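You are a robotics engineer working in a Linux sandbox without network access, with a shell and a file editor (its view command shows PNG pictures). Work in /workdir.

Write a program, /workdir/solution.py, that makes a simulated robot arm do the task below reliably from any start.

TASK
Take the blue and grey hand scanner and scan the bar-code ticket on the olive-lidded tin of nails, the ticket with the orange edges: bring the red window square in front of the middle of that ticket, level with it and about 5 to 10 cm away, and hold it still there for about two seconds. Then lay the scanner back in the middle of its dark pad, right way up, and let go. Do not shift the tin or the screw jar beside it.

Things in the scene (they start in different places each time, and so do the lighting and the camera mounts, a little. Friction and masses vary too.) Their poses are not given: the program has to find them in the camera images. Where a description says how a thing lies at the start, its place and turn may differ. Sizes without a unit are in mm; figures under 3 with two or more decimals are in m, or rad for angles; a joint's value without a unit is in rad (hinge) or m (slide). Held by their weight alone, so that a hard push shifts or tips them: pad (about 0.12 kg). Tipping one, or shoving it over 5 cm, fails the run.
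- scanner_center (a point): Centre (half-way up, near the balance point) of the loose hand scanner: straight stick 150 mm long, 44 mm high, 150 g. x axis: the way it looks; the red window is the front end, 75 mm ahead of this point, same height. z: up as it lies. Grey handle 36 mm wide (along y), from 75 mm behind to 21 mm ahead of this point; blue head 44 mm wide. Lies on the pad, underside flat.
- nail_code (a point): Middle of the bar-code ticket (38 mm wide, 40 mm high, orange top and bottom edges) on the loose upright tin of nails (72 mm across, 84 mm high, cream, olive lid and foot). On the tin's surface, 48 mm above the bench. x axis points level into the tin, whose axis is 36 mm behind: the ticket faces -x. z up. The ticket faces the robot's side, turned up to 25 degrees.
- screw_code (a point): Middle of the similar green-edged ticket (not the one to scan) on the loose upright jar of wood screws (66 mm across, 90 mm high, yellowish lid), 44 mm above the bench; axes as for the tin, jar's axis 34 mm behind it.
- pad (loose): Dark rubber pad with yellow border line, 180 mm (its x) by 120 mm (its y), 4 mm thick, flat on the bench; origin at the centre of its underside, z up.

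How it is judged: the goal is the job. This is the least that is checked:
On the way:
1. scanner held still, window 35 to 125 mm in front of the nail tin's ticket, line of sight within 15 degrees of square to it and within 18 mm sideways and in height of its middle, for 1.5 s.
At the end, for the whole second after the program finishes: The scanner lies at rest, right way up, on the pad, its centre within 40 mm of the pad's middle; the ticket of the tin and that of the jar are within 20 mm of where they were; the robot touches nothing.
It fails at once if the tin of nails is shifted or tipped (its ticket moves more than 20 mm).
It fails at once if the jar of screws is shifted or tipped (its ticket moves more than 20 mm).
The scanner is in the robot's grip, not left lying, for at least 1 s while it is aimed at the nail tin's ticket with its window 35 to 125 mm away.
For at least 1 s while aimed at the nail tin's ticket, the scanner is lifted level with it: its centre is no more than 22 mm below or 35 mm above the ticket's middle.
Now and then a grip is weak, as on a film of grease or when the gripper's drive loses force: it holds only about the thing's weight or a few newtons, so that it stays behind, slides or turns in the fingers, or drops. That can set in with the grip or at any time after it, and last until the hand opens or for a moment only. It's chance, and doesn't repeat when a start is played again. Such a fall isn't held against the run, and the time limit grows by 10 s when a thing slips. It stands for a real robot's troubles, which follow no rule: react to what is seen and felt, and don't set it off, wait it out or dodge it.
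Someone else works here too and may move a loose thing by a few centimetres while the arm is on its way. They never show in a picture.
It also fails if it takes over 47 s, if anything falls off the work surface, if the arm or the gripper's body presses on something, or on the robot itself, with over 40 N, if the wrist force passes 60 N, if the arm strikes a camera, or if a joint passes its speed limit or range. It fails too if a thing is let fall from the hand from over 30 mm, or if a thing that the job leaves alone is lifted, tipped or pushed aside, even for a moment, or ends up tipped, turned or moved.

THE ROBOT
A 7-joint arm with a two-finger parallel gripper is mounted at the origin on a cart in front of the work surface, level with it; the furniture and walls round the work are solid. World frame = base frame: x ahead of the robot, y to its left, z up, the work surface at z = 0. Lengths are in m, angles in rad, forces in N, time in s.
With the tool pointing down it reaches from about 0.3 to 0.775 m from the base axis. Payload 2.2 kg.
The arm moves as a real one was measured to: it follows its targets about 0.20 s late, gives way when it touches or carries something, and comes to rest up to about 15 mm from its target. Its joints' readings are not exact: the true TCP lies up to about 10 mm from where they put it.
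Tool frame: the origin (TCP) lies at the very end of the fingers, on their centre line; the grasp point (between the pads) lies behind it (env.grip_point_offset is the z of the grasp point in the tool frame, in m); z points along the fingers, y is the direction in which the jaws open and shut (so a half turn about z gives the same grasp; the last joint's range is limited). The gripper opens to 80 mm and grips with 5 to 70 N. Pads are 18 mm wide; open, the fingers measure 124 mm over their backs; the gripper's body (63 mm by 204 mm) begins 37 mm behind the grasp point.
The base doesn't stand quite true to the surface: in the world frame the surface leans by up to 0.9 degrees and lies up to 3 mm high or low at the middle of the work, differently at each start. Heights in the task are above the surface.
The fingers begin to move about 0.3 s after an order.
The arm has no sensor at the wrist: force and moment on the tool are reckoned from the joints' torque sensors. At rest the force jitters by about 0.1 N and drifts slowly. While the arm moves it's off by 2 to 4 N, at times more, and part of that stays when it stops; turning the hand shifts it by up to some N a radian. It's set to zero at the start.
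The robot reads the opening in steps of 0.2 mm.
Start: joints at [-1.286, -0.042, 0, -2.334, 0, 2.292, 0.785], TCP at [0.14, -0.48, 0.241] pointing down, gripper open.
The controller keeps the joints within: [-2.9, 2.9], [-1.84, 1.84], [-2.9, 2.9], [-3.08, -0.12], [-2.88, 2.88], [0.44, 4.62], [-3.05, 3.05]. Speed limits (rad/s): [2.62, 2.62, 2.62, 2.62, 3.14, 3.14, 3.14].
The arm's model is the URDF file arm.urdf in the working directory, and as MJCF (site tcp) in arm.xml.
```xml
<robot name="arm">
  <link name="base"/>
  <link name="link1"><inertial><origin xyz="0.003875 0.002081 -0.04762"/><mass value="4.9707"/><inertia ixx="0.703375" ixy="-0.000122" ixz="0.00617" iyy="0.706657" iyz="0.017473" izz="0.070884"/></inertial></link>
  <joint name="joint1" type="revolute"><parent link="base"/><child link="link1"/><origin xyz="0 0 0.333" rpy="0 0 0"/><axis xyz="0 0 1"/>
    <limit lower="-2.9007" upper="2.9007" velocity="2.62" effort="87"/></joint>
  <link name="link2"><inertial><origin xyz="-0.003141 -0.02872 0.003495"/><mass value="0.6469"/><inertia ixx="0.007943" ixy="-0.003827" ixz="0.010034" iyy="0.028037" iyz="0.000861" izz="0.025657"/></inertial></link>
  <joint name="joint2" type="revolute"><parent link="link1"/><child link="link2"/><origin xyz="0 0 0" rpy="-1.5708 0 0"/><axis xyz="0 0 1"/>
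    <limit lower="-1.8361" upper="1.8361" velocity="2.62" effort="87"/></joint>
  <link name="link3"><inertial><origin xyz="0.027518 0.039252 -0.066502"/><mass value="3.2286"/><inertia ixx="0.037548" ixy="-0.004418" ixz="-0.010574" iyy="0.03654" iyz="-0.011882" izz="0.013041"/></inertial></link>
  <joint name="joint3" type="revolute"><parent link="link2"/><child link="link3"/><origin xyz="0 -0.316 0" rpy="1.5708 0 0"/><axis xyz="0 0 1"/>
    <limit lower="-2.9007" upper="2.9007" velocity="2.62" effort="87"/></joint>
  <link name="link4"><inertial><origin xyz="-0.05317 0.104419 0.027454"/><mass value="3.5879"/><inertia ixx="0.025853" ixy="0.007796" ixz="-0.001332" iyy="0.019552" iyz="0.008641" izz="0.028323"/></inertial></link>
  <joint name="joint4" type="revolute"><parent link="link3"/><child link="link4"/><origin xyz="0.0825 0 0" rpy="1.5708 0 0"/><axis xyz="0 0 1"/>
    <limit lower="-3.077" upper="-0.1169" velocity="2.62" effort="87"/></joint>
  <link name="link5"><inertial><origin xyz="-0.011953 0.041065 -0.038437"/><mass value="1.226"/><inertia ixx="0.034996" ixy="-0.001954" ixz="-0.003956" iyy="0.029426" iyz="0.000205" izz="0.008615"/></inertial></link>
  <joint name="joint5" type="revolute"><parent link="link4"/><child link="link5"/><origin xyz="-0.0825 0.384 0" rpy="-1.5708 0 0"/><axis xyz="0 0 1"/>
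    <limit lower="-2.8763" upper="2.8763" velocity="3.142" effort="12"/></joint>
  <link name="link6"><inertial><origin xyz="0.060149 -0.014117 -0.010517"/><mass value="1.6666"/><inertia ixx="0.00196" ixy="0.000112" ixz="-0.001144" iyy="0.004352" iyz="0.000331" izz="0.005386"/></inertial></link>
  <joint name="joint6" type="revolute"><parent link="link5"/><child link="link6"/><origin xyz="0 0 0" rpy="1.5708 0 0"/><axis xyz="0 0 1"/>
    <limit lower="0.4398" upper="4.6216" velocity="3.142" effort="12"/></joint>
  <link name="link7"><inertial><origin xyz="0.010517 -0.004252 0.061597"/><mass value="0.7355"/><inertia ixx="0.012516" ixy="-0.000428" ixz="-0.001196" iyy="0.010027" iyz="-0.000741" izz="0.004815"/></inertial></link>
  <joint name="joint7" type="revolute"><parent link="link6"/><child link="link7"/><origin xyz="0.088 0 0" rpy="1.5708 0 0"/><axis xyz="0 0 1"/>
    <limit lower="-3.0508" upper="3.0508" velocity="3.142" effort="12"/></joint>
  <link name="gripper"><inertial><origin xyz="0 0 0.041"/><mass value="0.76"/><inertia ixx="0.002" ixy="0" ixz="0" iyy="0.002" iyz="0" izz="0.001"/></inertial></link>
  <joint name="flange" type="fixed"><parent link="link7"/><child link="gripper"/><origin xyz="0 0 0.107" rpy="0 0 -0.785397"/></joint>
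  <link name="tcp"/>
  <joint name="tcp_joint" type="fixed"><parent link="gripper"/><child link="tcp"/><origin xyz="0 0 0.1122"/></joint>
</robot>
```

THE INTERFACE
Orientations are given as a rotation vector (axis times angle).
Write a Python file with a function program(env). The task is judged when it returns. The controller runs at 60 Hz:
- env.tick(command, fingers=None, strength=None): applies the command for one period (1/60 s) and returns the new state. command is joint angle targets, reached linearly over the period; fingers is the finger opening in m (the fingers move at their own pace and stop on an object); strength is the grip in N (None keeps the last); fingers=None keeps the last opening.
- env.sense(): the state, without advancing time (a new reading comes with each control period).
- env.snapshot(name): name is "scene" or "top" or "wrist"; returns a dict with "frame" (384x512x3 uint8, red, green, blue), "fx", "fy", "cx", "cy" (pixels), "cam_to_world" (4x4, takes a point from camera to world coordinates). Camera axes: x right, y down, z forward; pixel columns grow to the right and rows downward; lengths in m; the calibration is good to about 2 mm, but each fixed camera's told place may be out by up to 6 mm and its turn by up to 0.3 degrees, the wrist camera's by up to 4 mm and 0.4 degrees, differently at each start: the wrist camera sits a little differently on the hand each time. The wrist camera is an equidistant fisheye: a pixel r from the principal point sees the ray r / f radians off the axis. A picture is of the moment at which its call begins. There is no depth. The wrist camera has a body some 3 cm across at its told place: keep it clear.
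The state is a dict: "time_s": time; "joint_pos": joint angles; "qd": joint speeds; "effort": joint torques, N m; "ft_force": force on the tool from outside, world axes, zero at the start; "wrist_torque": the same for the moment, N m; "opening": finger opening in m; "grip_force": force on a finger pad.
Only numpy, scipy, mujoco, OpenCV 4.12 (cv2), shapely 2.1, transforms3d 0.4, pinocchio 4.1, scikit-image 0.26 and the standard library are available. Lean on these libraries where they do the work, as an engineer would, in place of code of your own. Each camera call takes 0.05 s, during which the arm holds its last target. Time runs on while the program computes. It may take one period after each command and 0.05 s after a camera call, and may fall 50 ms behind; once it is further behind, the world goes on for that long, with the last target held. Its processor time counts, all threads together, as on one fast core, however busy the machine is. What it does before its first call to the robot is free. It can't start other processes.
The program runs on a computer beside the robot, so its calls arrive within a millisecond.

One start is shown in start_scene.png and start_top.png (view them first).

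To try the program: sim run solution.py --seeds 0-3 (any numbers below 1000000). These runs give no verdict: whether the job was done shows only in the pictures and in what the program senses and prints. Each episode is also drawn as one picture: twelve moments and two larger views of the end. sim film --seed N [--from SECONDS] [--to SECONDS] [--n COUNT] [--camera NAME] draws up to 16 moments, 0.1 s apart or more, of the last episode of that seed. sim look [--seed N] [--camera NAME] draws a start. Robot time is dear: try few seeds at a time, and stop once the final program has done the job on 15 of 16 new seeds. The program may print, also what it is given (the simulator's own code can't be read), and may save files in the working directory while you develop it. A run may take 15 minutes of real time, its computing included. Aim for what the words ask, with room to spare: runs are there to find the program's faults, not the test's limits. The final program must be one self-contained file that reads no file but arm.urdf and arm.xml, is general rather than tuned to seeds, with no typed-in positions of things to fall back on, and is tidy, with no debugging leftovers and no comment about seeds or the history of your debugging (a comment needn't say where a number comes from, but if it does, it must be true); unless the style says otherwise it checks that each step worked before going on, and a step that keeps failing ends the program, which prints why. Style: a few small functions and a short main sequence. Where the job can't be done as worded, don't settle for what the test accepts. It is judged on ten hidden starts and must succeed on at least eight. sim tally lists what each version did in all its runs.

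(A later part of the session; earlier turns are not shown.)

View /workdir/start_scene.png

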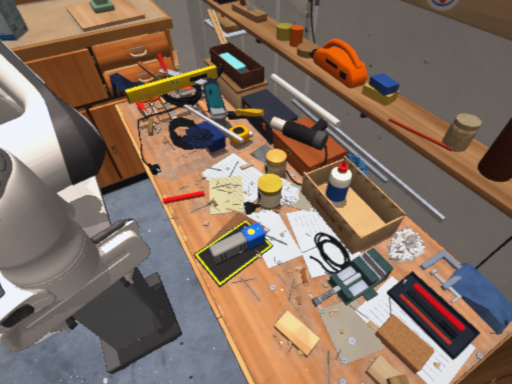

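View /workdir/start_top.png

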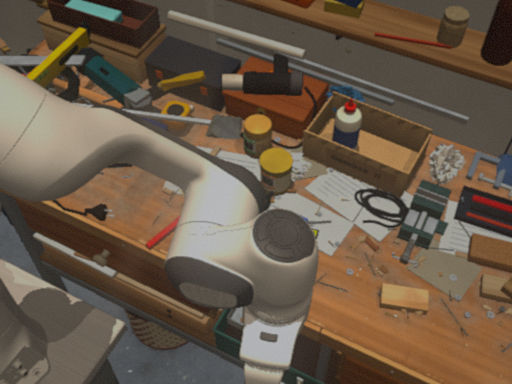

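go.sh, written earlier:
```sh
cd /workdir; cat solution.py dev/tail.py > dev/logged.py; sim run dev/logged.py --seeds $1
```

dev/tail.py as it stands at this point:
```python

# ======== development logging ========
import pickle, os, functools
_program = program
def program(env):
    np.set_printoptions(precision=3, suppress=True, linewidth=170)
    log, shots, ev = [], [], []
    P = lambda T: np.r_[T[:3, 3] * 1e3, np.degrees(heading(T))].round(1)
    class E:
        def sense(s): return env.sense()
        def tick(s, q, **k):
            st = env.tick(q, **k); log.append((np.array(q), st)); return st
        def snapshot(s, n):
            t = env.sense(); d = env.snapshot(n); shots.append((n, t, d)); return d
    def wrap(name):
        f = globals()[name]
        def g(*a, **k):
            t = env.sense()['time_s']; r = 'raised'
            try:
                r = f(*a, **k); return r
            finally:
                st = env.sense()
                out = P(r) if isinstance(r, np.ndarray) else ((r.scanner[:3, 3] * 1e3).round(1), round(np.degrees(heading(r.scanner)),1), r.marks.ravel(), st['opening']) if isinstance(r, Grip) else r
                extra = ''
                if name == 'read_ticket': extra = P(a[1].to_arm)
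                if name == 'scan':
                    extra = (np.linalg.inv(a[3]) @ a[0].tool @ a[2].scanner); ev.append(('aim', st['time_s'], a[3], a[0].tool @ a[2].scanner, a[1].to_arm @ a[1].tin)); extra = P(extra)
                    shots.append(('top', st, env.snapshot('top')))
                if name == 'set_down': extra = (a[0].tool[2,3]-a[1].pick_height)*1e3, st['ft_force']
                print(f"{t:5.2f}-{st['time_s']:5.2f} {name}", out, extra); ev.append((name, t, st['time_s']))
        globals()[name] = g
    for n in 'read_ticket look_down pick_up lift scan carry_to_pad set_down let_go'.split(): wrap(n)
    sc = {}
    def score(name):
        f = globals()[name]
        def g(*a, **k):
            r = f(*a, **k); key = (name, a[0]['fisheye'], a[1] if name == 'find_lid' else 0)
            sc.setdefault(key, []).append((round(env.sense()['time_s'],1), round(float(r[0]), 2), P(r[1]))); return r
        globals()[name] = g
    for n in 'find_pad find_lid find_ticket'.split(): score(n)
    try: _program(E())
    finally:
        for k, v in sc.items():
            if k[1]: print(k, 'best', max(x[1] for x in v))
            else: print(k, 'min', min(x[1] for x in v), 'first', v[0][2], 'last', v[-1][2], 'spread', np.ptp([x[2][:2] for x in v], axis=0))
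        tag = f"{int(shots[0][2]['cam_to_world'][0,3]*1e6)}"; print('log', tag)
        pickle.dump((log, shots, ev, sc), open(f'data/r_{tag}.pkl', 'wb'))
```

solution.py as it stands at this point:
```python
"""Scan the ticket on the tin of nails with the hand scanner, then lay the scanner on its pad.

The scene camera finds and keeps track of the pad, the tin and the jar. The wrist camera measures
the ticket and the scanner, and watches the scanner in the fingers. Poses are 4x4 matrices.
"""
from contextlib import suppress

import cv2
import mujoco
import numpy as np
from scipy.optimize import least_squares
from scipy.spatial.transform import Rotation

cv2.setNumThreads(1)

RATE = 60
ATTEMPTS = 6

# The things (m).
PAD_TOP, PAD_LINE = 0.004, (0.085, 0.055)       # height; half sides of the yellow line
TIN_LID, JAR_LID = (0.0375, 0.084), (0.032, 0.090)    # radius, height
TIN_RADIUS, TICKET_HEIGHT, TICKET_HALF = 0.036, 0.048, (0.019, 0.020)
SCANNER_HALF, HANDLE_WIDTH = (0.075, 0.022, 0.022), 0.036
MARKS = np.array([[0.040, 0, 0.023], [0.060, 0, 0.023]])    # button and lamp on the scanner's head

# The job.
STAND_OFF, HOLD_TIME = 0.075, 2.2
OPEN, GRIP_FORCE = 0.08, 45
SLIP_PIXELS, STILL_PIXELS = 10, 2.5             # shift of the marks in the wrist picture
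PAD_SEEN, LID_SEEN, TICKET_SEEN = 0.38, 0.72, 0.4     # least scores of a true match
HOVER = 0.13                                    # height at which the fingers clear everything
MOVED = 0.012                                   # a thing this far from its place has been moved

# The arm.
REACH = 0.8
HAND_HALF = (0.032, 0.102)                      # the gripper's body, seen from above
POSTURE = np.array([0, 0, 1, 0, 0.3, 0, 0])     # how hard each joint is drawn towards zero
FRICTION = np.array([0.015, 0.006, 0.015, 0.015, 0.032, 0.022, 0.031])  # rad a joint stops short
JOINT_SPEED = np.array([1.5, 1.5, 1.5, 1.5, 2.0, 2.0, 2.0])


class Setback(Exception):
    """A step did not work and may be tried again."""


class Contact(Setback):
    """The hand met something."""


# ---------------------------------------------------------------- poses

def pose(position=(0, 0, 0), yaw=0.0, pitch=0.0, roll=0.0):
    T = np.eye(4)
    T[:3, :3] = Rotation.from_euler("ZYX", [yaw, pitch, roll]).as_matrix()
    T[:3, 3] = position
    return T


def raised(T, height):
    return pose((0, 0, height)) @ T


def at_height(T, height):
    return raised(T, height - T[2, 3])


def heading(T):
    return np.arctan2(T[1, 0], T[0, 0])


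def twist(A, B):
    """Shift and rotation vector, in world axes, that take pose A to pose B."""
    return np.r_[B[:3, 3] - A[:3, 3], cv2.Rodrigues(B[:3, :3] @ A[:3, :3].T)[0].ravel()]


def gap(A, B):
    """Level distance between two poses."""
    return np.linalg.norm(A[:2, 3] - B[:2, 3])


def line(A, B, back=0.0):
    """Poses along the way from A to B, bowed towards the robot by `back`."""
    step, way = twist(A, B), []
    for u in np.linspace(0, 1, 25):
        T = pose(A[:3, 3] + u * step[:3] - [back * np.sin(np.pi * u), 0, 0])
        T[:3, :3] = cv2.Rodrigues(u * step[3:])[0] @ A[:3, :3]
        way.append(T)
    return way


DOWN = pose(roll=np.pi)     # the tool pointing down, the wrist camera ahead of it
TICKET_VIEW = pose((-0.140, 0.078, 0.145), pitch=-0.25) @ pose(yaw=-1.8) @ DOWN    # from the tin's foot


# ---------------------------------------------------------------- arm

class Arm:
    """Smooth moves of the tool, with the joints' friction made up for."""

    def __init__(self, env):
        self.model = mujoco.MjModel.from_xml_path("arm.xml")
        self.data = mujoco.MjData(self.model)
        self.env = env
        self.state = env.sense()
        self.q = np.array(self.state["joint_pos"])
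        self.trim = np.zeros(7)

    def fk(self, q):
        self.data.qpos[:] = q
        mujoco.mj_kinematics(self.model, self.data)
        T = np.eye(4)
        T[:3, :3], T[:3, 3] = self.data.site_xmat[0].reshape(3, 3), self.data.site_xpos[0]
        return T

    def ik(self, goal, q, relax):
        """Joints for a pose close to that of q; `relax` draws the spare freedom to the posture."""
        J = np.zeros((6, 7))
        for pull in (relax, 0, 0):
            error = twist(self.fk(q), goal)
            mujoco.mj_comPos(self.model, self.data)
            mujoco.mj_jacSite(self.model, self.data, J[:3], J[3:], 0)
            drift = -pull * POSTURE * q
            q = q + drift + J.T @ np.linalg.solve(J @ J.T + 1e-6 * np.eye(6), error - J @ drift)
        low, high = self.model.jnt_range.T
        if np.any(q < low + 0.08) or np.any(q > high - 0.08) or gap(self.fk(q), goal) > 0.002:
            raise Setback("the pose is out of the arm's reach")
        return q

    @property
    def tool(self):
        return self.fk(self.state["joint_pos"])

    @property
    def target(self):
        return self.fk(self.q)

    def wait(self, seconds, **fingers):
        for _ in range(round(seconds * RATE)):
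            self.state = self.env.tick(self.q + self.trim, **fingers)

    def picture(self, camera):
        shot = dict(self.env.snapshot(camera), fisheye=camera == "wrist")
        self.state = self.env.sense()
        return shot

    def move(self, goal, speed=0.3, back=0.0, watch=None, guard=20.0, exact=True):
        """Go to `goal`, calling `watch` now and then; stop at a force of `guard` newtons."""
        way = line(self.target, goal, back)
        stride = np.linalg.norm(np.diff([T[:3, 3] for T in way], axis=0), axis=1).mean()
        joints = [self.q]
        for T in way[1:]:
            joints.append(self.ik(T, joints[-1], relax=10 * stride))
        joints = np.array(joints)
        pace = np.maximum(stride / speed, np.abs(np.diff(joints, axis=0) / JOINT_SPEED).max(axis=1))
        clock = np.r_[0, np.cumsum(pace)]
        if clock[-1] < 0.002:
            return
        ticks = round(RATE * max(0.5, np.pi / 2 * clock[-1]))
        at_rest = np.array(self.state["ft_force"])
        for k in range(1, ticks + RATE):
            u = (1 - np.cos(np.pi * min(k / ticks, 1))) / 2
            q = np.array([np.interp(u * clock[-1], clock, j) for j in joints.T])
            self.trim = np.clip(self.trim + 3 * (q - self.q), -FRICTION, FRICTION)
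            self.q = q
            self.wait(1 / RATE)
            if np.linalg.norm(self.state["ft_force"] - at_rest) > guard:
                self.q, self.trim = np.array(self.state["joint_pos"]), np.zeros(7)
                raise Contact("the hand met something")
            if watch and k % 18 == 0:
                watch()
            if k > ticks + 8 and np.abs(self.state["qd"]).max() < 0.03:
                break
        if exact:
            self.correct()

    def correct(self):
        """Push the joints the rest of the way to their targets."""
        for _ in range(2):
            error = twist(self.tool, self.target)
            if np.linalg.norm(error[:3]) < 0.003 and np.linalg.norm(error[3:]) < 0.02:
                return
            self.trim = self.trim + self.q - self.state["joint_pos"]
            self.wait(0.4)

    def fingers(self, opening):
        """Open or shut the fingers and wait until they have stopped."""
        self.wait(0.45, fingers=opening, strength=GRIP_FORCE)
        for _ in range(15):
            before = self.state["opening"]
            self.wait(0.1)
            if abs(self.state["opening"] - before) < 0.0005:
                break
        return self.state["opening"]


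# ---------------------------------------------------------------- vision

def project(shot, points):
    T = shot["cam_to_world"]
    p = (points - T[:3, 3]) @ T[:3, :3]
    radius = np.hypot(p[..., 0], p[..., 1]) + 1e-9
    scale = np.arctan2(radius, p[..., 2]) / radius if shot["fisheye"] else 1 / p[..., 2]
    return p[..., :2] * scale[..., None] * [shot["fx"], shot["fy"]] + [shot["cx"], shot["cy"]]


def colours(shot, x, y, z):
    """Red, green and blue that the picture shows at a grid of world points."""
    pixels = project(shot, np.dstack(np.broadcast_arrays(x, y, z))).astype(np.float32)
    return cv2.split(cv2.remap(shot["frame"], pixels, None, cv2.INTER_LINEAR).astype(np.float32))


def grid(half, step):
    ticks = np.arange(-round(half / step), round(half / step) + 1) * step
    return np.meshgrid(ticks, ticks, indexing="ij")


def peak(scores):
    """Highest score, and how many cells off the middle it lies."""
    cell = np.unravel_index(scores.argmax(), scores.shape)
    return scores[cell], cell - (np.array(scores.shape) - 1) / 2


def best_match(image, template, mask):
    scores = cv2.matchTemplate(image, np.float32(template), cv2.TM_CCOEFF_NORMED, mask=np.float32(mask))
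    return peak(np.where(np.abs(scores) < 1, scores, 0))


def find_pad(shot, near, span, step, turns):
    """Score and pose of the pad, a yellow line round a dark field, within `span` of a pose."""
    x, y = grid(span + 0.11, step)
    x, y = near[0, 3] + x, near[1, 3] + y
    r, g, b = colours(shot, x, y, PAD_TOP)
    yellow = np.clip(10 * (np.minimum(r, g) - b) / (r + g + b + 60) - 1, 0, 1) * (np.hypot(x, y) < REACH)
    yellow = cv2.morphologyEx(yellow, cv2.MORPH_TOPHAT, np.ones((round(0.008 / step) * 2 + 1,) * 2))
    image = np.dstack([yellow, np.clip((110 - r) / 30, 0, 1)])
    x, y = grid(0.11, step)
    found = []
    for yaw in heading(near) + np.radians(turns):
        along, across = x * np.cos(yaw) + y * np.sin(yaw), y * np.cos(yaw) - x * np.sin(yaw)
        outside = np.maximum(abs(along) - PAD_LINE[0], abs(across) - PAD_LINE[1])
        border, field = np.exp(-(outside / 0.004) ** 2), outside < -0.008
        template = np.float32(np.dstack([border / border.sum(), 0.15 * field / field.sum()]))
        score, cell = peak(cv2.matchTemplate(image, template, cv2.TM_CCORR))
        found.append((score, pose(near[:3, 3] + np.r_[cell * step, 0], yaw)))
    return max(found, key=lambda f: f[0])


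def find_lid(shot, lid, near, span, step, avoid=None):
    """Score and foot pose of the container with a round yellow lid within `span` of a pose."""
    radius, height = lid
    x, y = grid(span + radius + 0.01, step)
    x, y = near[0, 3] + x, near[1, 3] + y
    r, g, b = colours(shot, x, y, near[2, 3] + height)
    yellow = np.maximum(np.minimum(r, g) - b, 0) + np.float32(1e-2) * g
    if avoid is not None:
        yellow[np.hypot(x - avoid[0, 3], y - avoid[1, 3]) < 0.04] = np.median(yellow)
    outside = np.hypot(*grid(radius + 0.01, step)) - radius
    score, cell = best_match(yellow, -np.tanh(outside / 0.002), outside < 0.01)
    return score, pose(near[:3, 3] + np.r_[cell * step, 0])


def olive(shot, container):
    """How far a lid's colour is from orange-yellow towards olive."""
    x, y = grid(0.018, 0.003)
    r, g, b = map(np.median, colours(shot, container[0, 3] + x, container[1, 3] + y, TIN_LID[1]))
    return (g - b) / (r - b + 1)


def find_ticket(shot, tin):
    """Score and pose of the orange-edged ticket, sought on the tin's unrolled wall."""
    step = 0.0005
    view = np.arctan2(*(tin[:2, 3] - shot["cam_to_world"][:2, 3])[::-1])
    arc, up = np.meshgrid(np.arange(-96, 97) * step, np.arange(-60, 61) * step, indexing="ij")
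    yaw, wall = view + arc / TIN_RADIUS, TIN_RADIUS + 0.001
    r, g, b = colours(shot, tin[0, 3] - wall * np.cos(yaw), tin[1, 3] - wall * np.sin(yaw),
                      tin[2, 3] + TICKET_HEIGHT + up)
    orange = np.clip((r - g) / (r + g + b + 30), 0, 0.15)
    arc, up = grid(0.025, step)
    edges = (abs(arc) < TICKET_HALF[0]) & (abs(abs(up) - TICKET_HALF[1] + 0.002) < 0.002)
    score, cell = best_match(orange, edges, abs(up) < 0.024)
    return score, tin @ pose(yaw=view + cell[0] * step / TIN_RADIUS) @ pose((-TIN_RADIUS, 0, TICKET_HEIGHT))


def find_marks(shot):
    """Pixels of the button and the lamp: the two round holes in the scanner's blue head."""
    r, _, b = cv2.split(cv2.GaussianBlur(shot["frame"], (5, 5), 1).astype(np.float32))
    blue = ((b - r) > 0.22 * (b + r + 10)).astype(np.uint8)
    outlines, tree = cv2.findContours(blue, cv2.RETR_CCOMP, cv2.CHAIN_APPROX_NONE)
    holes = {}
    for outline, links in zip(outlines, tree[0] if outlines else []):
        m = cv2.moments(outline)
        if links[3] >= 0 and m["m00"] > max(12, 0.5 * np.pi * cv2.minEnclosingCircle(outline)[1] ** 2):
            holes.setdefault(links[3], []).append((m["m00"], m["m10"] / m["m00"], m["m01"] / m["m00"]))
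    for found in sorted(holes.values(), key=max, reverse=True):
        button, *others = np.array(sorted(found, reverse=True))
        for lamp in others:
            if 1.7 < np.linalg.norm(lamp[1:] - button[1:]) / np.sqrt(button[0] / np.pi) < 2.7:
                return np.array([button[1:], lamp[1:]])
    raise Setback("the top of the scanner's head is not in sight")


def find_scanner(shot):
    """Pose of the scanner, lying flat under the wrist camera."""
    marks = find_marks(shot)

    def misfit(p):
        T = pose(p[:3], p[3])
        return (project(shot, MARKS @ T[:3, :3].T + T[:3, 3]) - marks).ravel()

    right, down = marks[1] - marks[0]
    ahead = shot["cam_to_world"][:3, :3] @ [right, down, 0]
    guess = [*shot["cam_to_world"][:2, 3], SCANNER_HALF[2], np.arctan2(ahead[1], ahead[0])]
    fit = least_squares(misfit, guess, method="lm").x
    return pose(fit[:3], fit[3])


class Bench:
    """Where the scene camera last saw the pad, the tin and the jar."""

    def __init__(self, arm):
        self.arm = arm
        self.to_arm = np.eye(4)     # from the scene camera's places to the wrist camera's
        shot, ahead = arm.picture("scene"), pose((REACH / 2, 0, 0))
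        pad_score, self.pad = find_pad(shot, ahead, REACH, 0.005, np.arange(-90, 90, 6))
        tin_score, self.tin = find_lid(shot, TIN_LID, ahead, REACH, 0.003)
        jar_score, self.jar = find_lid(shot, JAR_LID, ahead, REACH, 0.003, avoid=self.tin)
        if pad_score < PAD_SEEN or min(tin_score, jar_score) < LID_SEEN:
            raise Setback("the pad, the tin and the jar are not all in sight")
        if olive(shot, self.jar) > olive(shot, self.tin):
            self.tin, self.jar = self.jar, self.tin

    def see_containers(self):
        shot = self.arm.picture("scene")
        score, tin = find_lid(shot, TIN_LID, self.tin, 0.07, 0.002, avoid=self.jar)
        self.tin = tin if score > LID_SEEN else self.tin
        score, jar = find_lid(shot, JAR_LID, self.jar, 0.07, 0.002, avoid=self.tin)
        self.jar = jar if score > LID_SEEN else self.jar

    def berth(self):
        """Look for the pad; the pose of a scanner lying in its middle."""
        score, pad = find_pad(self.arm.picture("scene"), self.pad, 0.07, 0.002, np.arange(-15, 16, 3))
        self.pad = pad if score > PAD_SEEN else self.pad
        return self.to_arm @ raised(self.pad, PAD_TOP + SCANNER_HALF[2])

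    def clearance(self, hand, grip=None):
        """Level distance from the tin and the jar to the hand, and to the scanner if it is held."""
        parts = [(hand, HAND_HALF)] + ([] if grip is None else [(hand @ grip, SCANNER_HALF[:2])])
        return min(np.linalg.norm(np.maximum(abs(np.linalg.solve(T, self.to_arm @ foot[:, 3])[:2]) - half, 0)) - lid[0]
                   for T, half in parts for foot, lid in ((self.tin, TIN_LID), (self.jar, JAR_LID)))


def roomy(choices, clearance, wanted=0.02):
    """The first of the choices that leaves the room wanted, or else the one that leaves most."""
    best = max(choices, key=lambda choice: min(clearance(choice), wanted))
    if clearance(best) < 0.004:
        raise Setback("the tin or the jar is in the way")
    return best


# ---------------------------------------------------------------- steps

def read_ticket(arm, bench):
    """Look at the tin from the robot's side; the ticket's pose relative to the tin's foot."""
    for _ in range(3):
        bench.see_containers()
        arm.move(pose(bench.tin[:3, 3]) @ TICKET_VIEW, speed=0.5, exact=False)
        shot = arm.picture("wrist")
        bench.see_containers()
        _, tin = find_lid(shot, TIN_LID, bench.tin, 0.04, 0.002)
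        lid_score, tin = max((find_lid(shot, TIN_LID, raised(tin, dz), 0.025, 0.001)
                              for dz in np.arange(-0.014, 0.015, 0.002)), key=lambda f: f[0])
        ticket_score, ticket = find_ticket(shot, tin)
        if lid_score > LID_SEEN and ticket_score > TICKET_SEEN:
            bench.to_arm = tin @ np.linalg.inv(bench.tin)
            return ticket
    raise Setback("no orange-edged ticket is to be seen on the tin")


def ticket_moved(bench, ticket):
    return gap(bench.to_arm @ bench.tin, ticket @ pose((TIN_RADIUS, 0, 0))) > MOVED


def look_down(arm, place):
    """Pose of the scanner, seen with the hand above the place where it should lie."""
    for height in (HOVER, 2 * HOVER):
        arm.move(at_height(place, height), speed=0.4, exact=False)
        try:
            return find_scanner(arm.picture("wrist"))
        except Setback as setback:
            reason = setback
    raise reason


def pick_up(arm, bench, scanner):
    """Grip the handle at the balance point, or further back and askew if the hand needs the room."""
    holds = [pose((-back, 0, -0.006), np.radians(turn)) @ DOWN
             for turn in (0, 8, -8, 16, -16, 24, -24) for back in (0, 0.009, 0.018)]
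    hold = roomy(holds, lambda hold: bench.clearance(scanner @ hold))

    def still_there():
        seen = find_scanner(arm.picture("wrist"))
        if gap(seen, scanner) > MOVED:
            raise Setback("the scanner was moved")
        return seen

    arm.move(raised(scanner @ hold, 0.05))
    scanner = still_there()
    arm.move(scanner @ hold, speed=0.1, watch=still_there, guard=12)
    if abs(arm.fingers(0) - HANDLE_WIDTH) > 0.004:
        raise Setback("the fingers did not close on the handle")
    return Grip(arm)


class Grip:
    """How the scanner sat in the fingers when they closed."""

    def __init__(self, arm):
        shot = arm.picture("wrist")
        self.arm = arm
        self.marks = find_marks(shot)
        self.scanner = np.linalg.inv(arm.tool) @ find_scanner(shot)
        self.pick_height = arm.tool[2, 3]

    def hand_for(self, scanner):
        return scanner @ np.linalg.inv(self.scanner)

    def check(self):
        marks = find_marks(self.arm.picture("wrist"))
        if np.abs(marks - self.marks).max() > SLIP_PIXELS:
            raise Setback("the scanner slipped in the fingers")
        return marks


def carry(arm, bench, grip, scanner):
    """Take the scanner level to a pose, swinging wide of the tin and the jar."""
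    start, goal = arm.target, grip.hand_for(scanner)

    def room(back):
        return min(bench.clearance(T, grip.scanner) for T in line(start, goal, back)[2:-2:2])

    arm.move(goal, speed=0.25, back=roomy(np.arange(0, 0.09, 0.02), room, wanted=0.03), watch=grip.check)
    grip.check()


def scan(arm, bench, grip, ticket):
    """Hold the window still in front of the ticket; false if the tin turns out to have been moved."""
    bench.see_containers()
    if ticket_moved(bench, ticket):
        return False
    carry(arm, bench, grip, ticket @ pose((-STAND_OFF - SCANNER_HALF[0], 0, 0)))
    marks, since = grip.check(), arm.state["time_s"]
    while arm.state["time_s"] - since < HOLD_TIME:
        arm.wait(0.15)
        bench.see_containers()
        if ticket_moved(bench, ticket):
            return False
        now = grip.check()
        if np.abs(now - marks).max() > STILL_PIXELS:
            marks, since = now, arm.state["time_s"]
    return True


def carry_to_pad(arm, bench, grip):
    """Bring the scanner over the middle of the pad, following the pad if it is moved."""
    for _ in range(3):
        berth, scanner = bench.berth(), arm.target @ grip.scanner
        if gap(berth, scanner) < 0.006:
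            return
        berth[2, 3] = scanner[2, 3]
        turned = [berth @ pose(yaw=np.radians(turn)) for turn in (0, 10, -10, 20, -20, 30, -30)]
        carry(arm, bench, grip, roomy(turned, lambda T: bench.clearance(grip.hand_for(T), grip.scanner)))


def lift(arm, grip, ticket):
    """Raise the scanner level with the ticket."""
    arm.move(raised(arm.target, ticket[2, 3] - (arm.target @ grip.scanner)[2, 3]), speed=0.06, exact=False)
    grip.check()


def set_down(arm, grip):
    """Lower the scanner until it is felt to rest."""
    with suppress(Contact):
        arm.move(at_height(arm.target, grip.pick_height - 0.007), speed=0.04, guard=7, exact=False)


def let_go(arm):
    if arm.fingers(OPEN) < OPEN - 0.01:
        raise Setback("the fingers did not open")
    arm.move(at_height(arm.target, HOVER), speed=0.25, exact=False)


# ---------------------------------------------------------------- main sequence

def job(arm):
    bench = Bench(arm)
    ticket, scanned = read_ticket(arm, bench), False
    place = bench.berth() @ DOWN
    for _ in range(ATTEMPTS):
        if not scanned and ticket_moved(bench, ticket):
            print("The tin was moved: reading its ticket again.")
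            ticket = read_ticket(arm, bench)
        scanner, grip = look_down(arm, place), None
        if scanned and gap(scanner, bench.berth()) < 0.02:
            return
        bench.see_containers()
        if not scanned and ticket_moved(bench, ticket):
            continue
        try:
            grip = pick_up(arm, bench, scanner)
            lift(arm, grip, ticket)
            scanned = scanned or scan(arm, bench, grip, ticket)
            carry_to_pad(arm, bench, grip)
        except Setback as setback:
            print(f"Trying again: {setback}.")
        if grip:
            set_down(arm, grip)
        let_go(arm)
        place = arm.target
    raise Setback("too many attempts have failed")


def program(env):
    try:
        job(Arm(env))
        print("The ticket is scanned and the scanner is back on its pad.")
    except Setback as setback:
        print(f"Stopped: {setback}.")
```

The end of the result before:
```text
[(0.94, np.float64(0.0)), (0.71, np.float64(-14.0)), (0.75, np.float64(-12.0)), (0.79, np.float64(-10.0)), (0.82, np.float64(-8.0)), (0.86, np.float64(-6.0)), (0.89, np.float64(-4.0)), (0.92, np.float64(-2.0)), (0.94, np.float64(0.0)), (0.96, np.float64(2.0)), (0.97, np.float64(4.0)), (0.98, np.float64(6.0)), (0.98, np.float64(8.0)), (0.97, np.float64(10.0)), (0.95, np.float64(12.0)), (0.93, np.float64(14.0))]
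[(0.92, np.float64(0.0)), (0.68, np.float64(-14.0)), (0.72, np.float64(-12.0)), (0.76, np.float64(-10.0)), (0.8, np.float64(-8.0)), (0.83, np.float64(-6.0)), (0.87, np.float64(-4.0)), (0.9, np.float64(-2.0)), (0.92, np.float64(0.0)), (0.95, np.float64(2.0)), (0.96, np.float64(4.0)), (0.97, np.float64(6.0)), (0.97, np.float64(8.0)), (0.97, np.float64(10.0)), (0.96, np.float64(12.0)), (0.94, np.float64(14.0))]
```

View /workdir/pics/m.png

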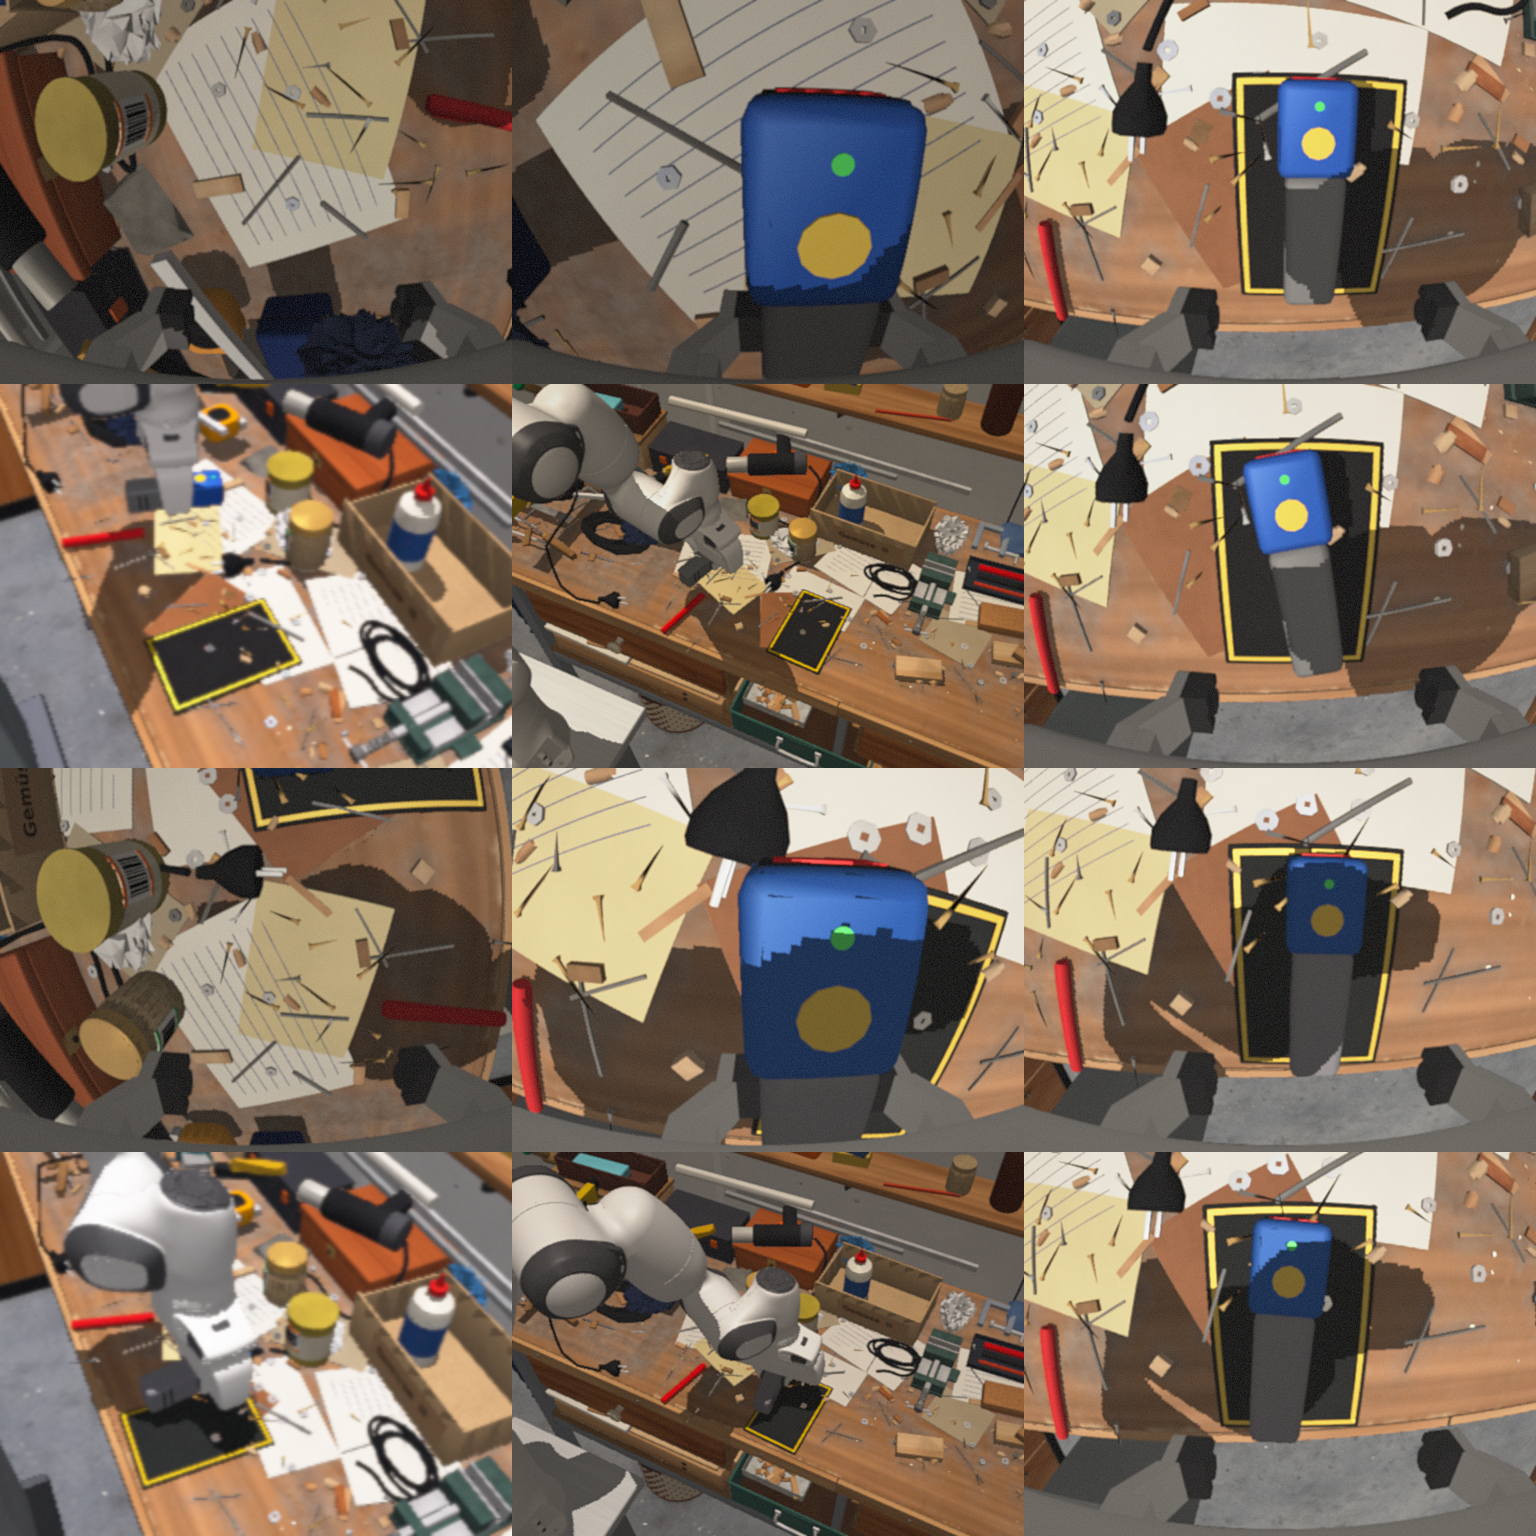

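```bash
cd /workdir; cat > dev/ba.py <<'E'
import pickle,sys; sys.path.insert(0,'.')
from solution import *
np.set_printoptions(precision=1,suppress=True,linewidth=160)
def bundle(views,freef=False,ref=0):
    st=.0008; X,Y=np.meshgrid(np.arange(.33,.72,st),np.arange(-.62,.05,st),indexing='ij'); sift=cv2.SIFT_create(contrastThreshold=.01); F=[]
    for v in views:
        r,g,b=colours(v,X,Y,0*X); im=np.log(g+r+20); im=np.uint8(np.clip(128+200*(im-cv2.GaussianBlur(im,(0,0),12)),0,255))
        k,d=sift.detectAndCompute(im,cv2.erode(np.uint8(g>0),np.ones((15,15)))); F.append((np.array([[.33+p.pt[1]*st,-.62+p.pt[0]*st,0] for p in k]),d))
    Ms=[]
    for i in range(len(views)):
      for j in range(i):
        D=np.linalg.norm(F[i][0][:,None]-F[j][0][None],axis=2)<.035
        m=[a[0] for a in cv2.BFMatcher().knnMatch(F[i][1],F[j][1],k=2,mask=np.uint8(D)) if len(a)==2 and a[0].distance<.7*a[1].distance]
        if len(m)<12: continue
        a=F[i][0][[x.queryIdx for x in m]]; b=F[j][0][[x.trainIdx for x in m]]
        H,inl=cv2.findHomography(a[:,:2]*1e3,b[:,:2]*1e3,cv2.RANSAC,1.5); inl=inl.ravel()>0
        if inl.sum()>=12: Ms.append((i,j,project(views[i],a[inl]),project(views[j],b[inl])))
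    def dT(p): T=np.eye(4); T[:3,:3]=Rotation.from_rotvec(p[3:]).as_matrix(); T[:3,3]=p[:3]; return T
    def cam(i,x):
        T=views[i]['cam_to_world'].copy(); p=x[6*i:6*i+6]; T[:3,:3]=dT(p)[:3,:3]@T[:3,:3]; T[:3,3]+=p[:3]; return T
    def back(i,u,x):
        v=views[i]; q=(u-[v['cx'],v['cy']])/v['fx']
        if v['fisheye']:
            r=np.linalg.norm(q,axis=1,keepdims=True); th=r*(1+x[-2]+x[-1]*r*r); d=np.c_[q/r*np.sin(th),np.cos(th)]
        else: d=np.c_[q,np.ones(len(q))]
        T=cam(i,x); d=d@T[:3,:3].T; return (T[:3,3]-d*T[2,3]/d[:,2:])[:,:2]
    w=np.r_[np.concatenate([[1/.006]*3+[1/.015]*3 if v['fisheye'] else [1/.003]*3+[1/.004]*3 for v in views]),[10 if freef else 1e4]*2]
    f=lambda x:np.r_[np.concatenate([(back(i,a,x)-back(j,b,x)).ravel() for i,j,a,b in Ms])/.001,x*w]
    r=least_squares(f,np.zeros(len(w)),loss='soft_l1',x_scale=.01); x=r.x
    return x,[cam(i,x) for i in range(len(views))],Ms,r
if __name__=='__main__':
  for tag,k in (('251071',1),('252268',0)):
    log,shots,ev,sc=pickle.load(open(f'data/r_{tag}.pkl','rb')); sh=pickle.load(open(f'data/p1_{k}.pkl','rb'))[0]
    W=[s[2] for s in shots if s[0]=='wrist']; ta=[e for e in ev if e[0]=='aim'][-1][1]; wa=[s for s in shots if s[0]=='wrist' and s[1]['time_s']<=ta][-1][2]
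    V=[dict(v,fisheye=True) for v in [W[0],W[1],W[2],wa,W[-1]]+[d['wrist'] for d in sh[1:]]]+[dict(sh[0]['scene'],fisheye=False),dict(sh[0]['top'],fisheye=False)]
    for ff in (False,True):
        x,C,Ms,r=bundle(V,ff); print([(i,j,len(a)) for i,j,a,b in Ms],r.cost,'f,k %',x[-2:]*100)
        for n,p in zip('side hover pre aim end fwd p2 p3 scene top'.split(),x[:-2].reshape(-1,6)): print(n.ljust(6),p[:3]*1e3,np.degrees(p[3:]))
E
python3 dev/ba.py
```

```text
[(2, 1, 129), (3, 0, 17), (4, 1, 271), (4, 2, 135), (5, 0, 199), (5, 1, 21), (5, 3, 21), (5, 4, 24), (6, 0, 36), (6, 1, 180), (6, 2, 53), (6, 4, 169), (6, 5, 81), (7, 1, 251), (7, 2, 177), (7, 4, 257), (7, 5, 18), (7, 6, 112), (8, 1, 14), (8, 4, 13), (8, 6, 30), (8, 7, 14), (9, 0, 12), (9, 8, 47)] 645.6950797153607 f,k % [0. 0.]
side   [-9.  -5.1 -8.2] [ 0.3  1.3 -0.6]
hover  [-2.6  1.3 -7.7] [ 1.3  1.  -0.3]
pre    [-3.5  1.7 -7. ] [ 1.2  1.  -0.4]
aim    [-5.  -4.6 -8.7] [ 0.9  1.4 -0.3]
end    [-2.6  1.4 -7.9] [ 1.2  1.  -0.3]
fwd    [-2.1 -0.1 -3.3] [ 0.8 -0.5  0.1]
p2     [-1.7  1.7 -7.1] [ 1.3  0.7 -0.1]
p3     [-3.   1.2 -7.5] [ 1.3  1.  -0.3]
scene  [ 7.4  2.1 -2.1] [-0.3  1.  -0.4]
top    [18.6 -1.8 -4. ] [0.  1.1 0. ]
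[(2, 1, 129), (3, 0, 17), (4, 1, 271), (4, 2, 135), (5, 0, 199), (5, 1, 21), (5, 3, 21), (5, 4, 24), (6, 0, 36), (6, 1, 180), (6, 2, 53), (6, 4, 169), (6, 5, 81), (7, 1, 251), (7, 2, 177), (7, 4, 257), (7, 5, 18), (7, 6, 112), (8, 1, 14), (8, 4, 13), (8, 6, 30), (8, 7, 14), (9, 0, 12), (9, 8, 47)] 643.5167020372376 f,k % [ 1.3 -0.6]
side   [ -7.4  -4.5 -10.9] [ 0.3  1.3 -0.6]
hover  [ -3.5   1.7 -10.3] [ 1.2  0.8 -0.3]
pre    [-4.1  1.7 -9. ] [ 1.1  0.8 -0.3]
aim    [ -5.7  -4.6 -10.2] [ 0.9  1.1 -0.3]
end    [ -3.6   1.7 -10.5] [ 1.1  0.9 -0.3]
fwd    [ 0.  -0.6 -6.6] [ 0.9 -0.4  0.1]
p2     [ -1.8   2.1 -10.8] [ 1.2  0.7 -0.1]
p3     [-3.8  1.5 -9.9] [ 1.2  0.8 -0.3]
scene  [ 8.2  1.8 -1.8] [-0.3  1.  -0.4]
top    [18.3 -1.9 -3.6] [-0.   1.1  0. ]
[(1, 0, 63), (2, 0, 26), (2, 1, 93), (3, 0, 24), (3, 1, 28), (3, 2, 20), (4, 0, 58), (4, 1, 165), (4, 2, 75), (4, 3, 42), (5, 0, 235), (5, 1, 80), (5, 2, 28), (5, 3, 16), (5, 4, 87), (6, 0, 166), (6, 1, 147), (6, 2, 44), (6, 3, 25), (6, 4, 142), (6, 5, 227), (7, 0, 32), (7, 1, 169), (7, 2, 117), (7, 3, 32), (7, 4, 115), (7, 5, 53), (7, 6, 91), (8, 0, 13), (8, 5, 25), (8, 6, 28), (9, 5, 16), (9, 6, 18), (9, 8, 46)] 702.9353831949427 f,k % [-0.  0.]
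side   [-3.6 -1.8 -9.1] [ 0.9  2.4 -0.1]
hover  [-4.6 -0.1 -8.4] [ 1.   1.5 -0.2]
pre    [-5.7 -0.3 -8.3] [ 0.8  1.8 -0.3]
aim    [-8.  -2.  -8.3] [ 0.9  1.5 -0.4]
end    [-4.9 -0.1 -8.8] [ 0.9  1.6 -0.2]
fwd    [ 1.  -1.1 -4.6] [0.8 0.4 0.1]
p2     [-0.7 -0.3 -8.3] [ 1.2  1.5 -0. ]
p3     [-4.9 -0.1 -8. ] [ 0.9  1.6 -0.3]
scene  [ 7.4  2.8 -3.4] [-0.   1.  -0.1]
top    [22.6 -0.6 -8.1] [0.2 0.9 0. ]
[(1, 0, 63), (2, 0, 26), (2, 1, 93), (3, 0, 24), (3, 1, 28), (3, 2, 20), (4, 0, 58), (4, 1, 165), (4, 2, 75), (4, 3, 42), (5, 0, 235), (5, 1, 80), (5, 2, 28), (5, 3, 16), (5, 4, 87), (6, 0, 166), (6, 1, 147), (6, 2, 44), (6, 3, 25), (6, 4, 142), (6, 5, 227), (7, 0, 32), (7, 1, 169), (7, 2, 117), (7, 3, 32), (7, 4, 115), (7, 5, 53), (7, 6, 91), (8, 0, 13), (8, 5, 25), (8, 6, 28), (9, 5, 16), (9, 6, 18), (9, 8, 46)] 702.8599646623506 f,k % [-0.2  0.1]
side   [-3.8 -2.1 -8.8] [ 0.9  2.3 -0.1]
hover  [-4.4 -0.1 -8.1] [ 1.   1.5 -0.2]
pre    [-5.6 -0.3 -8. ] [ 0.8  1.8 -0.3]
aim    [-7.8 -1.9 -8.1] [ 0.9  1.5 -0.4]
end    [-4.7 -0.1 -8.5] [ 0.9  1.6 -0.2]
fwd    [ 0.7 -1.1 -4.2] [0.8 0.4 0.1]
p2     [-0.6 -0.3 -7.9] [ 1.2  1.5 -0. ]
p3     [-4.7 -0.1 -7.7] [ 0.9  1.6 -0.3]
scene  [ 7.3  2.9 -3.4] [-0.   1.  -0.1]
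top    [22.5 -0.6 -8.3] [0.2 0.9 0. ]
```

```bash
cd /workdir; python3 - <<'E'
s=open('solution.py').read()
def rep(a,b):
    global s
    assert a in s,a
    s=s.replace(a,b)
rep("colours(shot, x, y, PAD_TOP)","colours(shot, x, y, near[2, 3] + PAD_TOP)")
rep('''        self.to_arm = np.eye(4)     # from the scene camera's places to the wrist camera's
''','''        self.to_arm = np.eye(4)     # shift from the scene camera's places to the wrist camera's
''')
rep('''            self.tin, self.jar = self.jar, self.tin
''','''            self.tin, self.jar = self.jar, self.tin
        self.tin_when_read = self.tin
''')
rep('''    def berth(self):
        """Look for the pad; the pose of a scanner lying in its middle."""
        score, pad = find_pad(self.arm.picture("scene"), self.pad, 0.07, 0.002, np.arange(-15, 16, 3))
        self.pad = pad if score > PAD_SEEN else self.pad
        return''','''    def tin_moved(self):
        self.see_containers()
        return gap(self.tin, self.tin_when_read) > MOVED

    def see_pad(self):
        score, pad = find_pad(self.arm.picture("scene"), self.pad, 0.07, 0.002, np.arange(-15, 16, 3))
        self.pad = pad if score > PAD_SEEN else self.pad
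        return score > PAD_SEEN

    def align(self, shot, bench_height):
        """Bring the scene camera into line with a wrist picture, if both show the pad."""
        if self.see_pad():
            score, pad = find_pad(shot, raised(self.pad, bench_height), 0.03, 0.002, (-3, 0, 3))
            if score > 1.3 * PAD_SEEN:
                self.to_arm = pose(pad[:3, 3] - self.pad[:3, 3])

    def berth(self):
        """Pose of a scanner lying in the middle of the pad."""
        return''')
rep("the ticket's pose relative to the tin's foot","the ticket's pose")
rep("np.arange(-0.014, 0.015, 0.002)","np.arange(-0.02, 0.021, 0.002)")
rep("0.025, 0.001)","0.03, 0.001)")
rep("bench.to_arm = tin @ np.linalg.inv(bench.tin)","bench.tin_when_read = bench.tin")
rep('''def ticket_moved(bench, ticket):
    return gap(bench.to_arm @ bench.tin, ticket @ pose((TIN_RADIUS, 0, 0))) > MOVED


''','')
a=s.index("def look_down"); b=s.index("def pick_up")
s=s[:a]+'''def look_down(arm, bench, place):
    """Pose of the scanner, seen with the hand above the place where it should lie."""
    for height in (HOVER, 2 * HOVER):
        arm.move(at_height(place, height), speed=0.4, exact=False)
        shot = arm.picture("wrist")
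        with suppress(Setback):
            scanner = find_scanner(shot)
            bench.align(shot, scanner[2, 3] - SCANNER_HALF[2] - PAD_TOP)
            return scanner
    raise Setback("the scanner is not to be seen lying right way up")


'''+s[b:]
rep('''    bench.see_containers()
    if ticket_moved(bench, ticket):
        return False
    carry(arm, bench, grip, ticket @ pose((-STAND_OFF - SCANNER_HALF[0], 0, 0)))''','''    if bench.tin_moved():
        return False
    carry(arm, bench, grip, ticket @ pose((-STAND_OFF - SCANNER_HALF[0], 0, 0)))''')
rep('''        bench.see_containers()
        if ticket_moved(bench, ticket):
''','''        if bench.tin_moved():
''')
rep('''    start, goal = arm.target, grip.hand_for(scanner)
''','''    start = arm.target
    goal = at_height(grip.hand_for(scanner), start[2, 3])
''')
rep('"""Take the scanner level to a pose,','"""Take the scanner to a pose at its present height,')
rep('''        berth, scanner = bench.berth(), arm.target @ grip.scanner
        if gap(berth, scanner) < 0.006:
            return
        berth[2, 3] = scanner[2, 3]
''','''        bench.see_pad()
        bench.see_containers()
        berth = bench.berth()
        if gap(berth, arm.target @ grip.scanner) < 0.006:
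            return
''')
rep("wanted=0.02)","wanted=0.025)")
a=s.index("def lift"); b=s.index("def let_go")
s=s[:a]+'''def lift(arm, bench, grip):
    """Raise the scanner to the ticket's height above the bench."""
    on_pad = gap(arm.tool @ grip.scanner, bench.berth()) < PAD_LINE[1]
    rise = TICKET_HEIGHT - SCANNER_HALF[2] - (PAD_TOP if on_pad else 0)
    arm.move(at_height(arm.target, grip.pick_height + rise), speed=0.06, exact=False)
    grip.check()


def set_down(arm, grip):
    """Lower the scanner, if it is still in the fingers, until it is felt to rest."""
    for _ in range(2):
        if arm.state["opening"] > HANDLE_WIDTH - 0.006 and arm.tool[2, 3] > grip.pick_height + 0.003:
            with suppress(Contact):
                arm.move(at_height(arm.target, grip.pick_height - 0.007), speed=0.04, guard=7, exact=False)


'''+s[b:]
rep('''        if not scanned and ticket_moved(bench, ticket):
            print(''','''        if not scanned and bench.tin_moved():
            print(''')
rep("look_down(arm, place), None","look_down(arm, bench, place), None")
rep('''        bench.see_containers()
        if not scanned and ticket_moved(bench, ticket):
            continue''','''        if bench.tin_moved() and not scanned:
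            continue''')
rep("lift(arm, grip, ticket)","lift(arm, bench, grip)")
rep("    place = bench.berth() @ DOWN","    bench.see_pad()\n    place = bench.berth() @ DOWN")
open('solution.py','w').write(s)
s=open('dev/tail.py').read()
rep("if name == 'read_ticket': extra = P(a[1].to_arm)","if name == 'look_down': extra = 'to_arm', P(a[1].to_arm), 'off pad', P(np.linalg.inv(a[1].berth()) @ r) if isinstance(r, np.ndarray) else 0\n                if name == 'pick_up': extra = 'clear', round(a[1].clearance(a[0].tool)*1e3)")
rep("        tag =","        F=np.array([l[1]['ft_force'] for l in log]); print('force max',np.linalg.norm(F,axis=1).max().round(1))\n        tag =")
rep("(r.scanner[:3, 3] * 1e3).round(1), round(np.degrees(heading(r.scanner)),1), r.marks.ravel(), st['opening'])","P(r.scanner), st['opening'])")
open('dev/tail.py','w').write(s)
E
sh dev/go.sh 16,5,10,29 || sh dev/go.sh 16
```

```text
seed 16: ran (40.34 s, 0.61 s of it while the program computed)
  peaks (forces smoothed over 0.04 s; joint_speed as a share of its limit): {'wrist_N': 1.81, 'joint_speed': 0.61}
  printed:
     0.50- 2.35 read_ticket [ 558.2 -315.6   56.    -5.5] 
     2.45- 4.07 look_down [ 533.4 -430.6   36.    -9.7] ('to_arm', array([0., 0., 0., 0.]), 'off pad', array([ 5.9, -1.1, 10. ,  5.3]))
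     4.12- 8.63 pick_up raised ('clear', 21)
    Trying again: the fingers did not close on the handle.
     8.63-10.60 let_go None 
    10.65-10.75 look_down [ 533.4 -431.7   36.7   -9.8] ('to_arm', array([0., 0., 0., 0.]), 'off pad', array([ 6.2, -2.2, 10.7,  5.2]))
    10.80-13.95 pick_up raised ('clear', 23)
    Trying again: the fingers did not close on the handle.
    13.95-15.92 let_go None 
    15.97-16.07 look_down [ 534.1 -433.5   36.7   -9.1] ('to_arm', array([0., 0., 0., 0.]), 'off pad', array([ 7.3, -3.8, 10.7,  5.9]))
    16.12-19.33 pick_up raised ('clear', 24)
    Trying again: the fingers did not close on the handle.
    19.33-21.30 let_go None 
    21.35-21.45 look_down [ 534.8 -435.5   35.6   -8.1] ('to_arm', array([0., 0., 0., 0.]), 'off pad', array([ 8.5, -5.5,  9.6,  6.9]))
    21.50-25.52 pick_up raised ('clear', 25)
    Trying again: the fingers did not close on the handle.
    25.52-27.48 let_go None 
    27.53-27.63 look_down [ 535.4 -436.1   36.6   -7.5] ('to_arm', array([0., 0., 0., 0.]), 'off pad', array([ 9.3, -5.9, 10.6,  7.5]))
    27.68-30.85 pick_up raised ('clear', 26)
    Trying again: the fingers did not close on the handle.
    30.85-32.82 let_go None 
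    32.87-32.97 look_down [ 536.  -437.3   36.9   -6.4] ('to_arm', array([0., 0., 0., 0.]), 'off pad', array([10.1, -6.9, 10.9,  8.6]))
    33.02-37.02 pick_up raised ('clear', 28)
    Trying again: the fingers did not close on the handle.
    37.02-38.98 let_go None 
    Stopped: too many attempts have failed.
    ('find_pad', False, 0) min 0.56 first [ 530. -430.    0.  -12.] last [ 528. -428.    0.  -15.] spread [2. 2.]
    ('find_lid', False, (0.0375, 0.084)) min 0.25 first [ 586. -312.    0.    0.] last [ 554. -366.    0.    0.] spread [92. 64.]
    ('find_lid', False, (0.032, 0.09)) min 0.22 first [ 658. -189.    0.    0.] last [ 588. -197.    0.    0.] spread [ 76. 110.]
    ('find_lid', True, (0.0375, 0.084)) best 0.97
    ('find_ticket', True, 0) best 0.8
    ('find_pad', True, 0) best 0.47
    force max 5.5
    log 255706
seed 5: ran (21.55 s, 0.63 s of it while the program computed)
  peaks (forces smoothed over 0.04 s; joint_speed as a share of its limit): {'wrist_N': 6.54, 'joint_speed': 0.62}
  printed:
     0.47- 2.29 read_ticket [ 541.6 -302.7   48.   -10.1] 
     2.39- 4.14 look_down [ 505.9 -409.4   26.3   -5. ] ('to_arm', array([  6. , -10. ,   0.3,   0. ]), 'off pad', array([12.4, 11.2,  0. , -2. ]))
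     4.19- 8.82 pick_up (array([16.4,  3.1, -6.2, 15.4]), 0.039831) ('clear', 29)
     8.82- 9.64 lift None 
     9.64-14.51 scan True [-150.7    0.3   -0.4   -0.3]
    14.56-16.88 carry_to_pad None 
    16.88-17.93 set_down None (np.float64(-0.031388938234760966), array([-4.824,  0.302, 13.351]))
    17.93-20.04 let_go None 
    20.04-20.14 look_down [ 494.2 -425.3   24.8   -2.3] ('to_arm', array([ 2. , -8. , -1.2,  0. ]), 'off pad', array([ 3.6, -7.1,  0. ,  0.7]))
    The ticket is scanned and the scanner is back on its pad.
    ('find_pad', False, 0) min 0.51 first [ 485. -410.    0.    0.] last [ 489. -410.    0.   -3.] spread [4. 0.]
    ('find_lid', False, (0.0375, 0.084)) min 0.41 first [ 568. -303.    0.    0.] last [ 590. -261.    0.    0.] spread [58. 84.]
    ('find_lid', False, (0.032, 0.09)) min 0.58 first [ 631. -102.    0.    0.] last [655. -90.   0.   0.] spread [52. 60.]
    ('find_lid', True, (0.0375, 0.084)) best 0.98
    ('find_ticket', True, 0) best 0.81
    ('find_pad', True, 0) best 0.57
    force max 14.2
    log 264616
seed 10: ran (31.55 s, 0.63 s of it while the program computed)
  peaks (forces smoothed over 0.04 s; joint_speed as a share of its limit): {'wrist_N': 7.97, 'joint_speed': 0.67}
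  printed:
     0.51- 2.86 read_ticket [ 612.2 -137.8   54.   -14.7] 
     2.96- 5.21 look_down [ 453.2 -324.9   29.3   -4.8] ('to_arm', array([ -2. , -14. ,   3.3,   0. ]), 'off pad', array([ 7.7,  8.8,  0. , -7.8]))
     5.26- 9.53 pick_up (array([-2.4, -2.9, -5.1,  0.3]), 0.035904) ('clear', 89)
     9.53-10.43 lift raised 
    Trying again: the scanner slipped in the fingers.
    10.43-11.71 set_down None (np.float64(0.1633672645247608), array([ 0.465, -0.705,  1.377]))
    11.71-13.94 let_go None 
    13.99-14.09 look_down [ 454.  -324.5   28.5   -4.5] ('to_arm', array([ -2. , -14. ,   2.5,   0. ]), 'off pad', array([ 8.5,  9.1,  0. , -7.5]))
    14.14-18.36 pick_up (array([-2.4, -3. , -5.2,  0.5]), 0.035717) ('clear', 89)
    18.36-19.24 lift None 
    19.24-23.82 scan True [-150.    -1.3   -3.5   -0.8]
    23.88-26.84 carry_to_pad None 
    26.84-27.89 set_down None (np.float64(0.01804739233277064), array([-6.147,  1.641, 22.248]))
    27.89-30.07 let_go None 
    30.07-30.18 look_down [ 449.4 -337.5   29.2    3.9] ('to_arm', array([ -2. , -14. ,   3.2,   0. ]), 'off pad', array([ 3.2, -3.7,  0. ,  0.9]))
    The ticket is scanned and the scanner is back on its pad.
    ('find_pad', False, 0) min 0.42 first [ 450. -320.    0.    0.] last [ 448. -320.    0.    3.] spread [2. 0.]
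    ('find_lid', False, (0.0375, 0.084)) min 0.86 first [ 637. -138.    0.    0.] last [ 641. -140.    0.    0.] spread [4. 2.]
    ('find_lid', False, (0.032, 0.09)) min 0.93 first [ 607. -363.    0.    0.] last [ 607. -361.    0.    0.] spread [0. 2.]
    ('find_lid', True, (0.0375, 0.084)) best 0.97
    ('find_ticket', True, 0) best 0.81
    ('find_pad', True, 0) best 0.61
    force max 23.1
    log 251231
seed 29: ran (24.66 s, 0.64 s of it while the program computed)
  peaks (forces smoothed over 0.04 s; joint_speed as a share of its limit): {'wrist_N': 8.36, 'joint_speed': 0.67}
  printed:
     0.52- 2.88 read_ticket [ 569.4 -105.9   54.    -8.1] 
     2.98- 5.45 look_down [ 505.  -395.9   33.3   27.8] ('to_arm', array([-8. , -8. ,  7.3,  0. ]), 'off pad', array([12.3,  5.5,  0. ,  9.8]))
     5.50- 9.80 pick_up (array([-0.1, -0.7, -5.1,  0. ]), 0.035717) ('clear', 70)
     9.80-10.67 lift None 
    10.67-16.07 scan True [-150.    -1.     1.2   -0.2]
    16.12-19.97 carry_to_pad None 
    19.97-21.02 set_down None (np.float64(0.21155092609947967), array([-12.461,   4.944,  14.451]))
    21.02-23.18 let_go None 
    23.18-23.28 look_down [ 495.4 -408.7   34.7   18.8] ('to_arm', array([-8. , -8. ,  8.7,  0. ]), 'off pad', array([-0.7, -3.6,  0. ,  0.8]))
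    The ticket is scanned and the scanner is back on its pad.
    ('find_pad', False, 0) min 0.5 first [ 505. -395.    0.   18.] last [ 503. -397.    0.   18.] spread [4. 2.]
    ('find_lid', False, (0.0375, 0.084)) min 0.46 first [ 601. -117.    0.    0.] last [591. -85.   0.   0.] spread [20. 48.]
    ('find_lid', False, (0.032, 0.09)) min 0.44 first [ 577. -222.    0.    0.] last [ 545. -210.    0.    0.] spread [32. 66.]
    ('find_lid', True, (0.0375, 0.084)) best 0.97
    ('find_ticket', True, 0) best 0.75
    ('find_pad', True, 0) best 0.62
    force max 19.7
    log 278457
seed 5 drawn, picture: /workdir/pics/film_9_5.png
seed 10 drawn, picture: /workdir/pics/film_9_10.png
seed 16 drawn, picture: /workdir/pics/film_9_16.png
seed 29 drawn, picture: /workdir/pics/film_9_29.png
4 run
```

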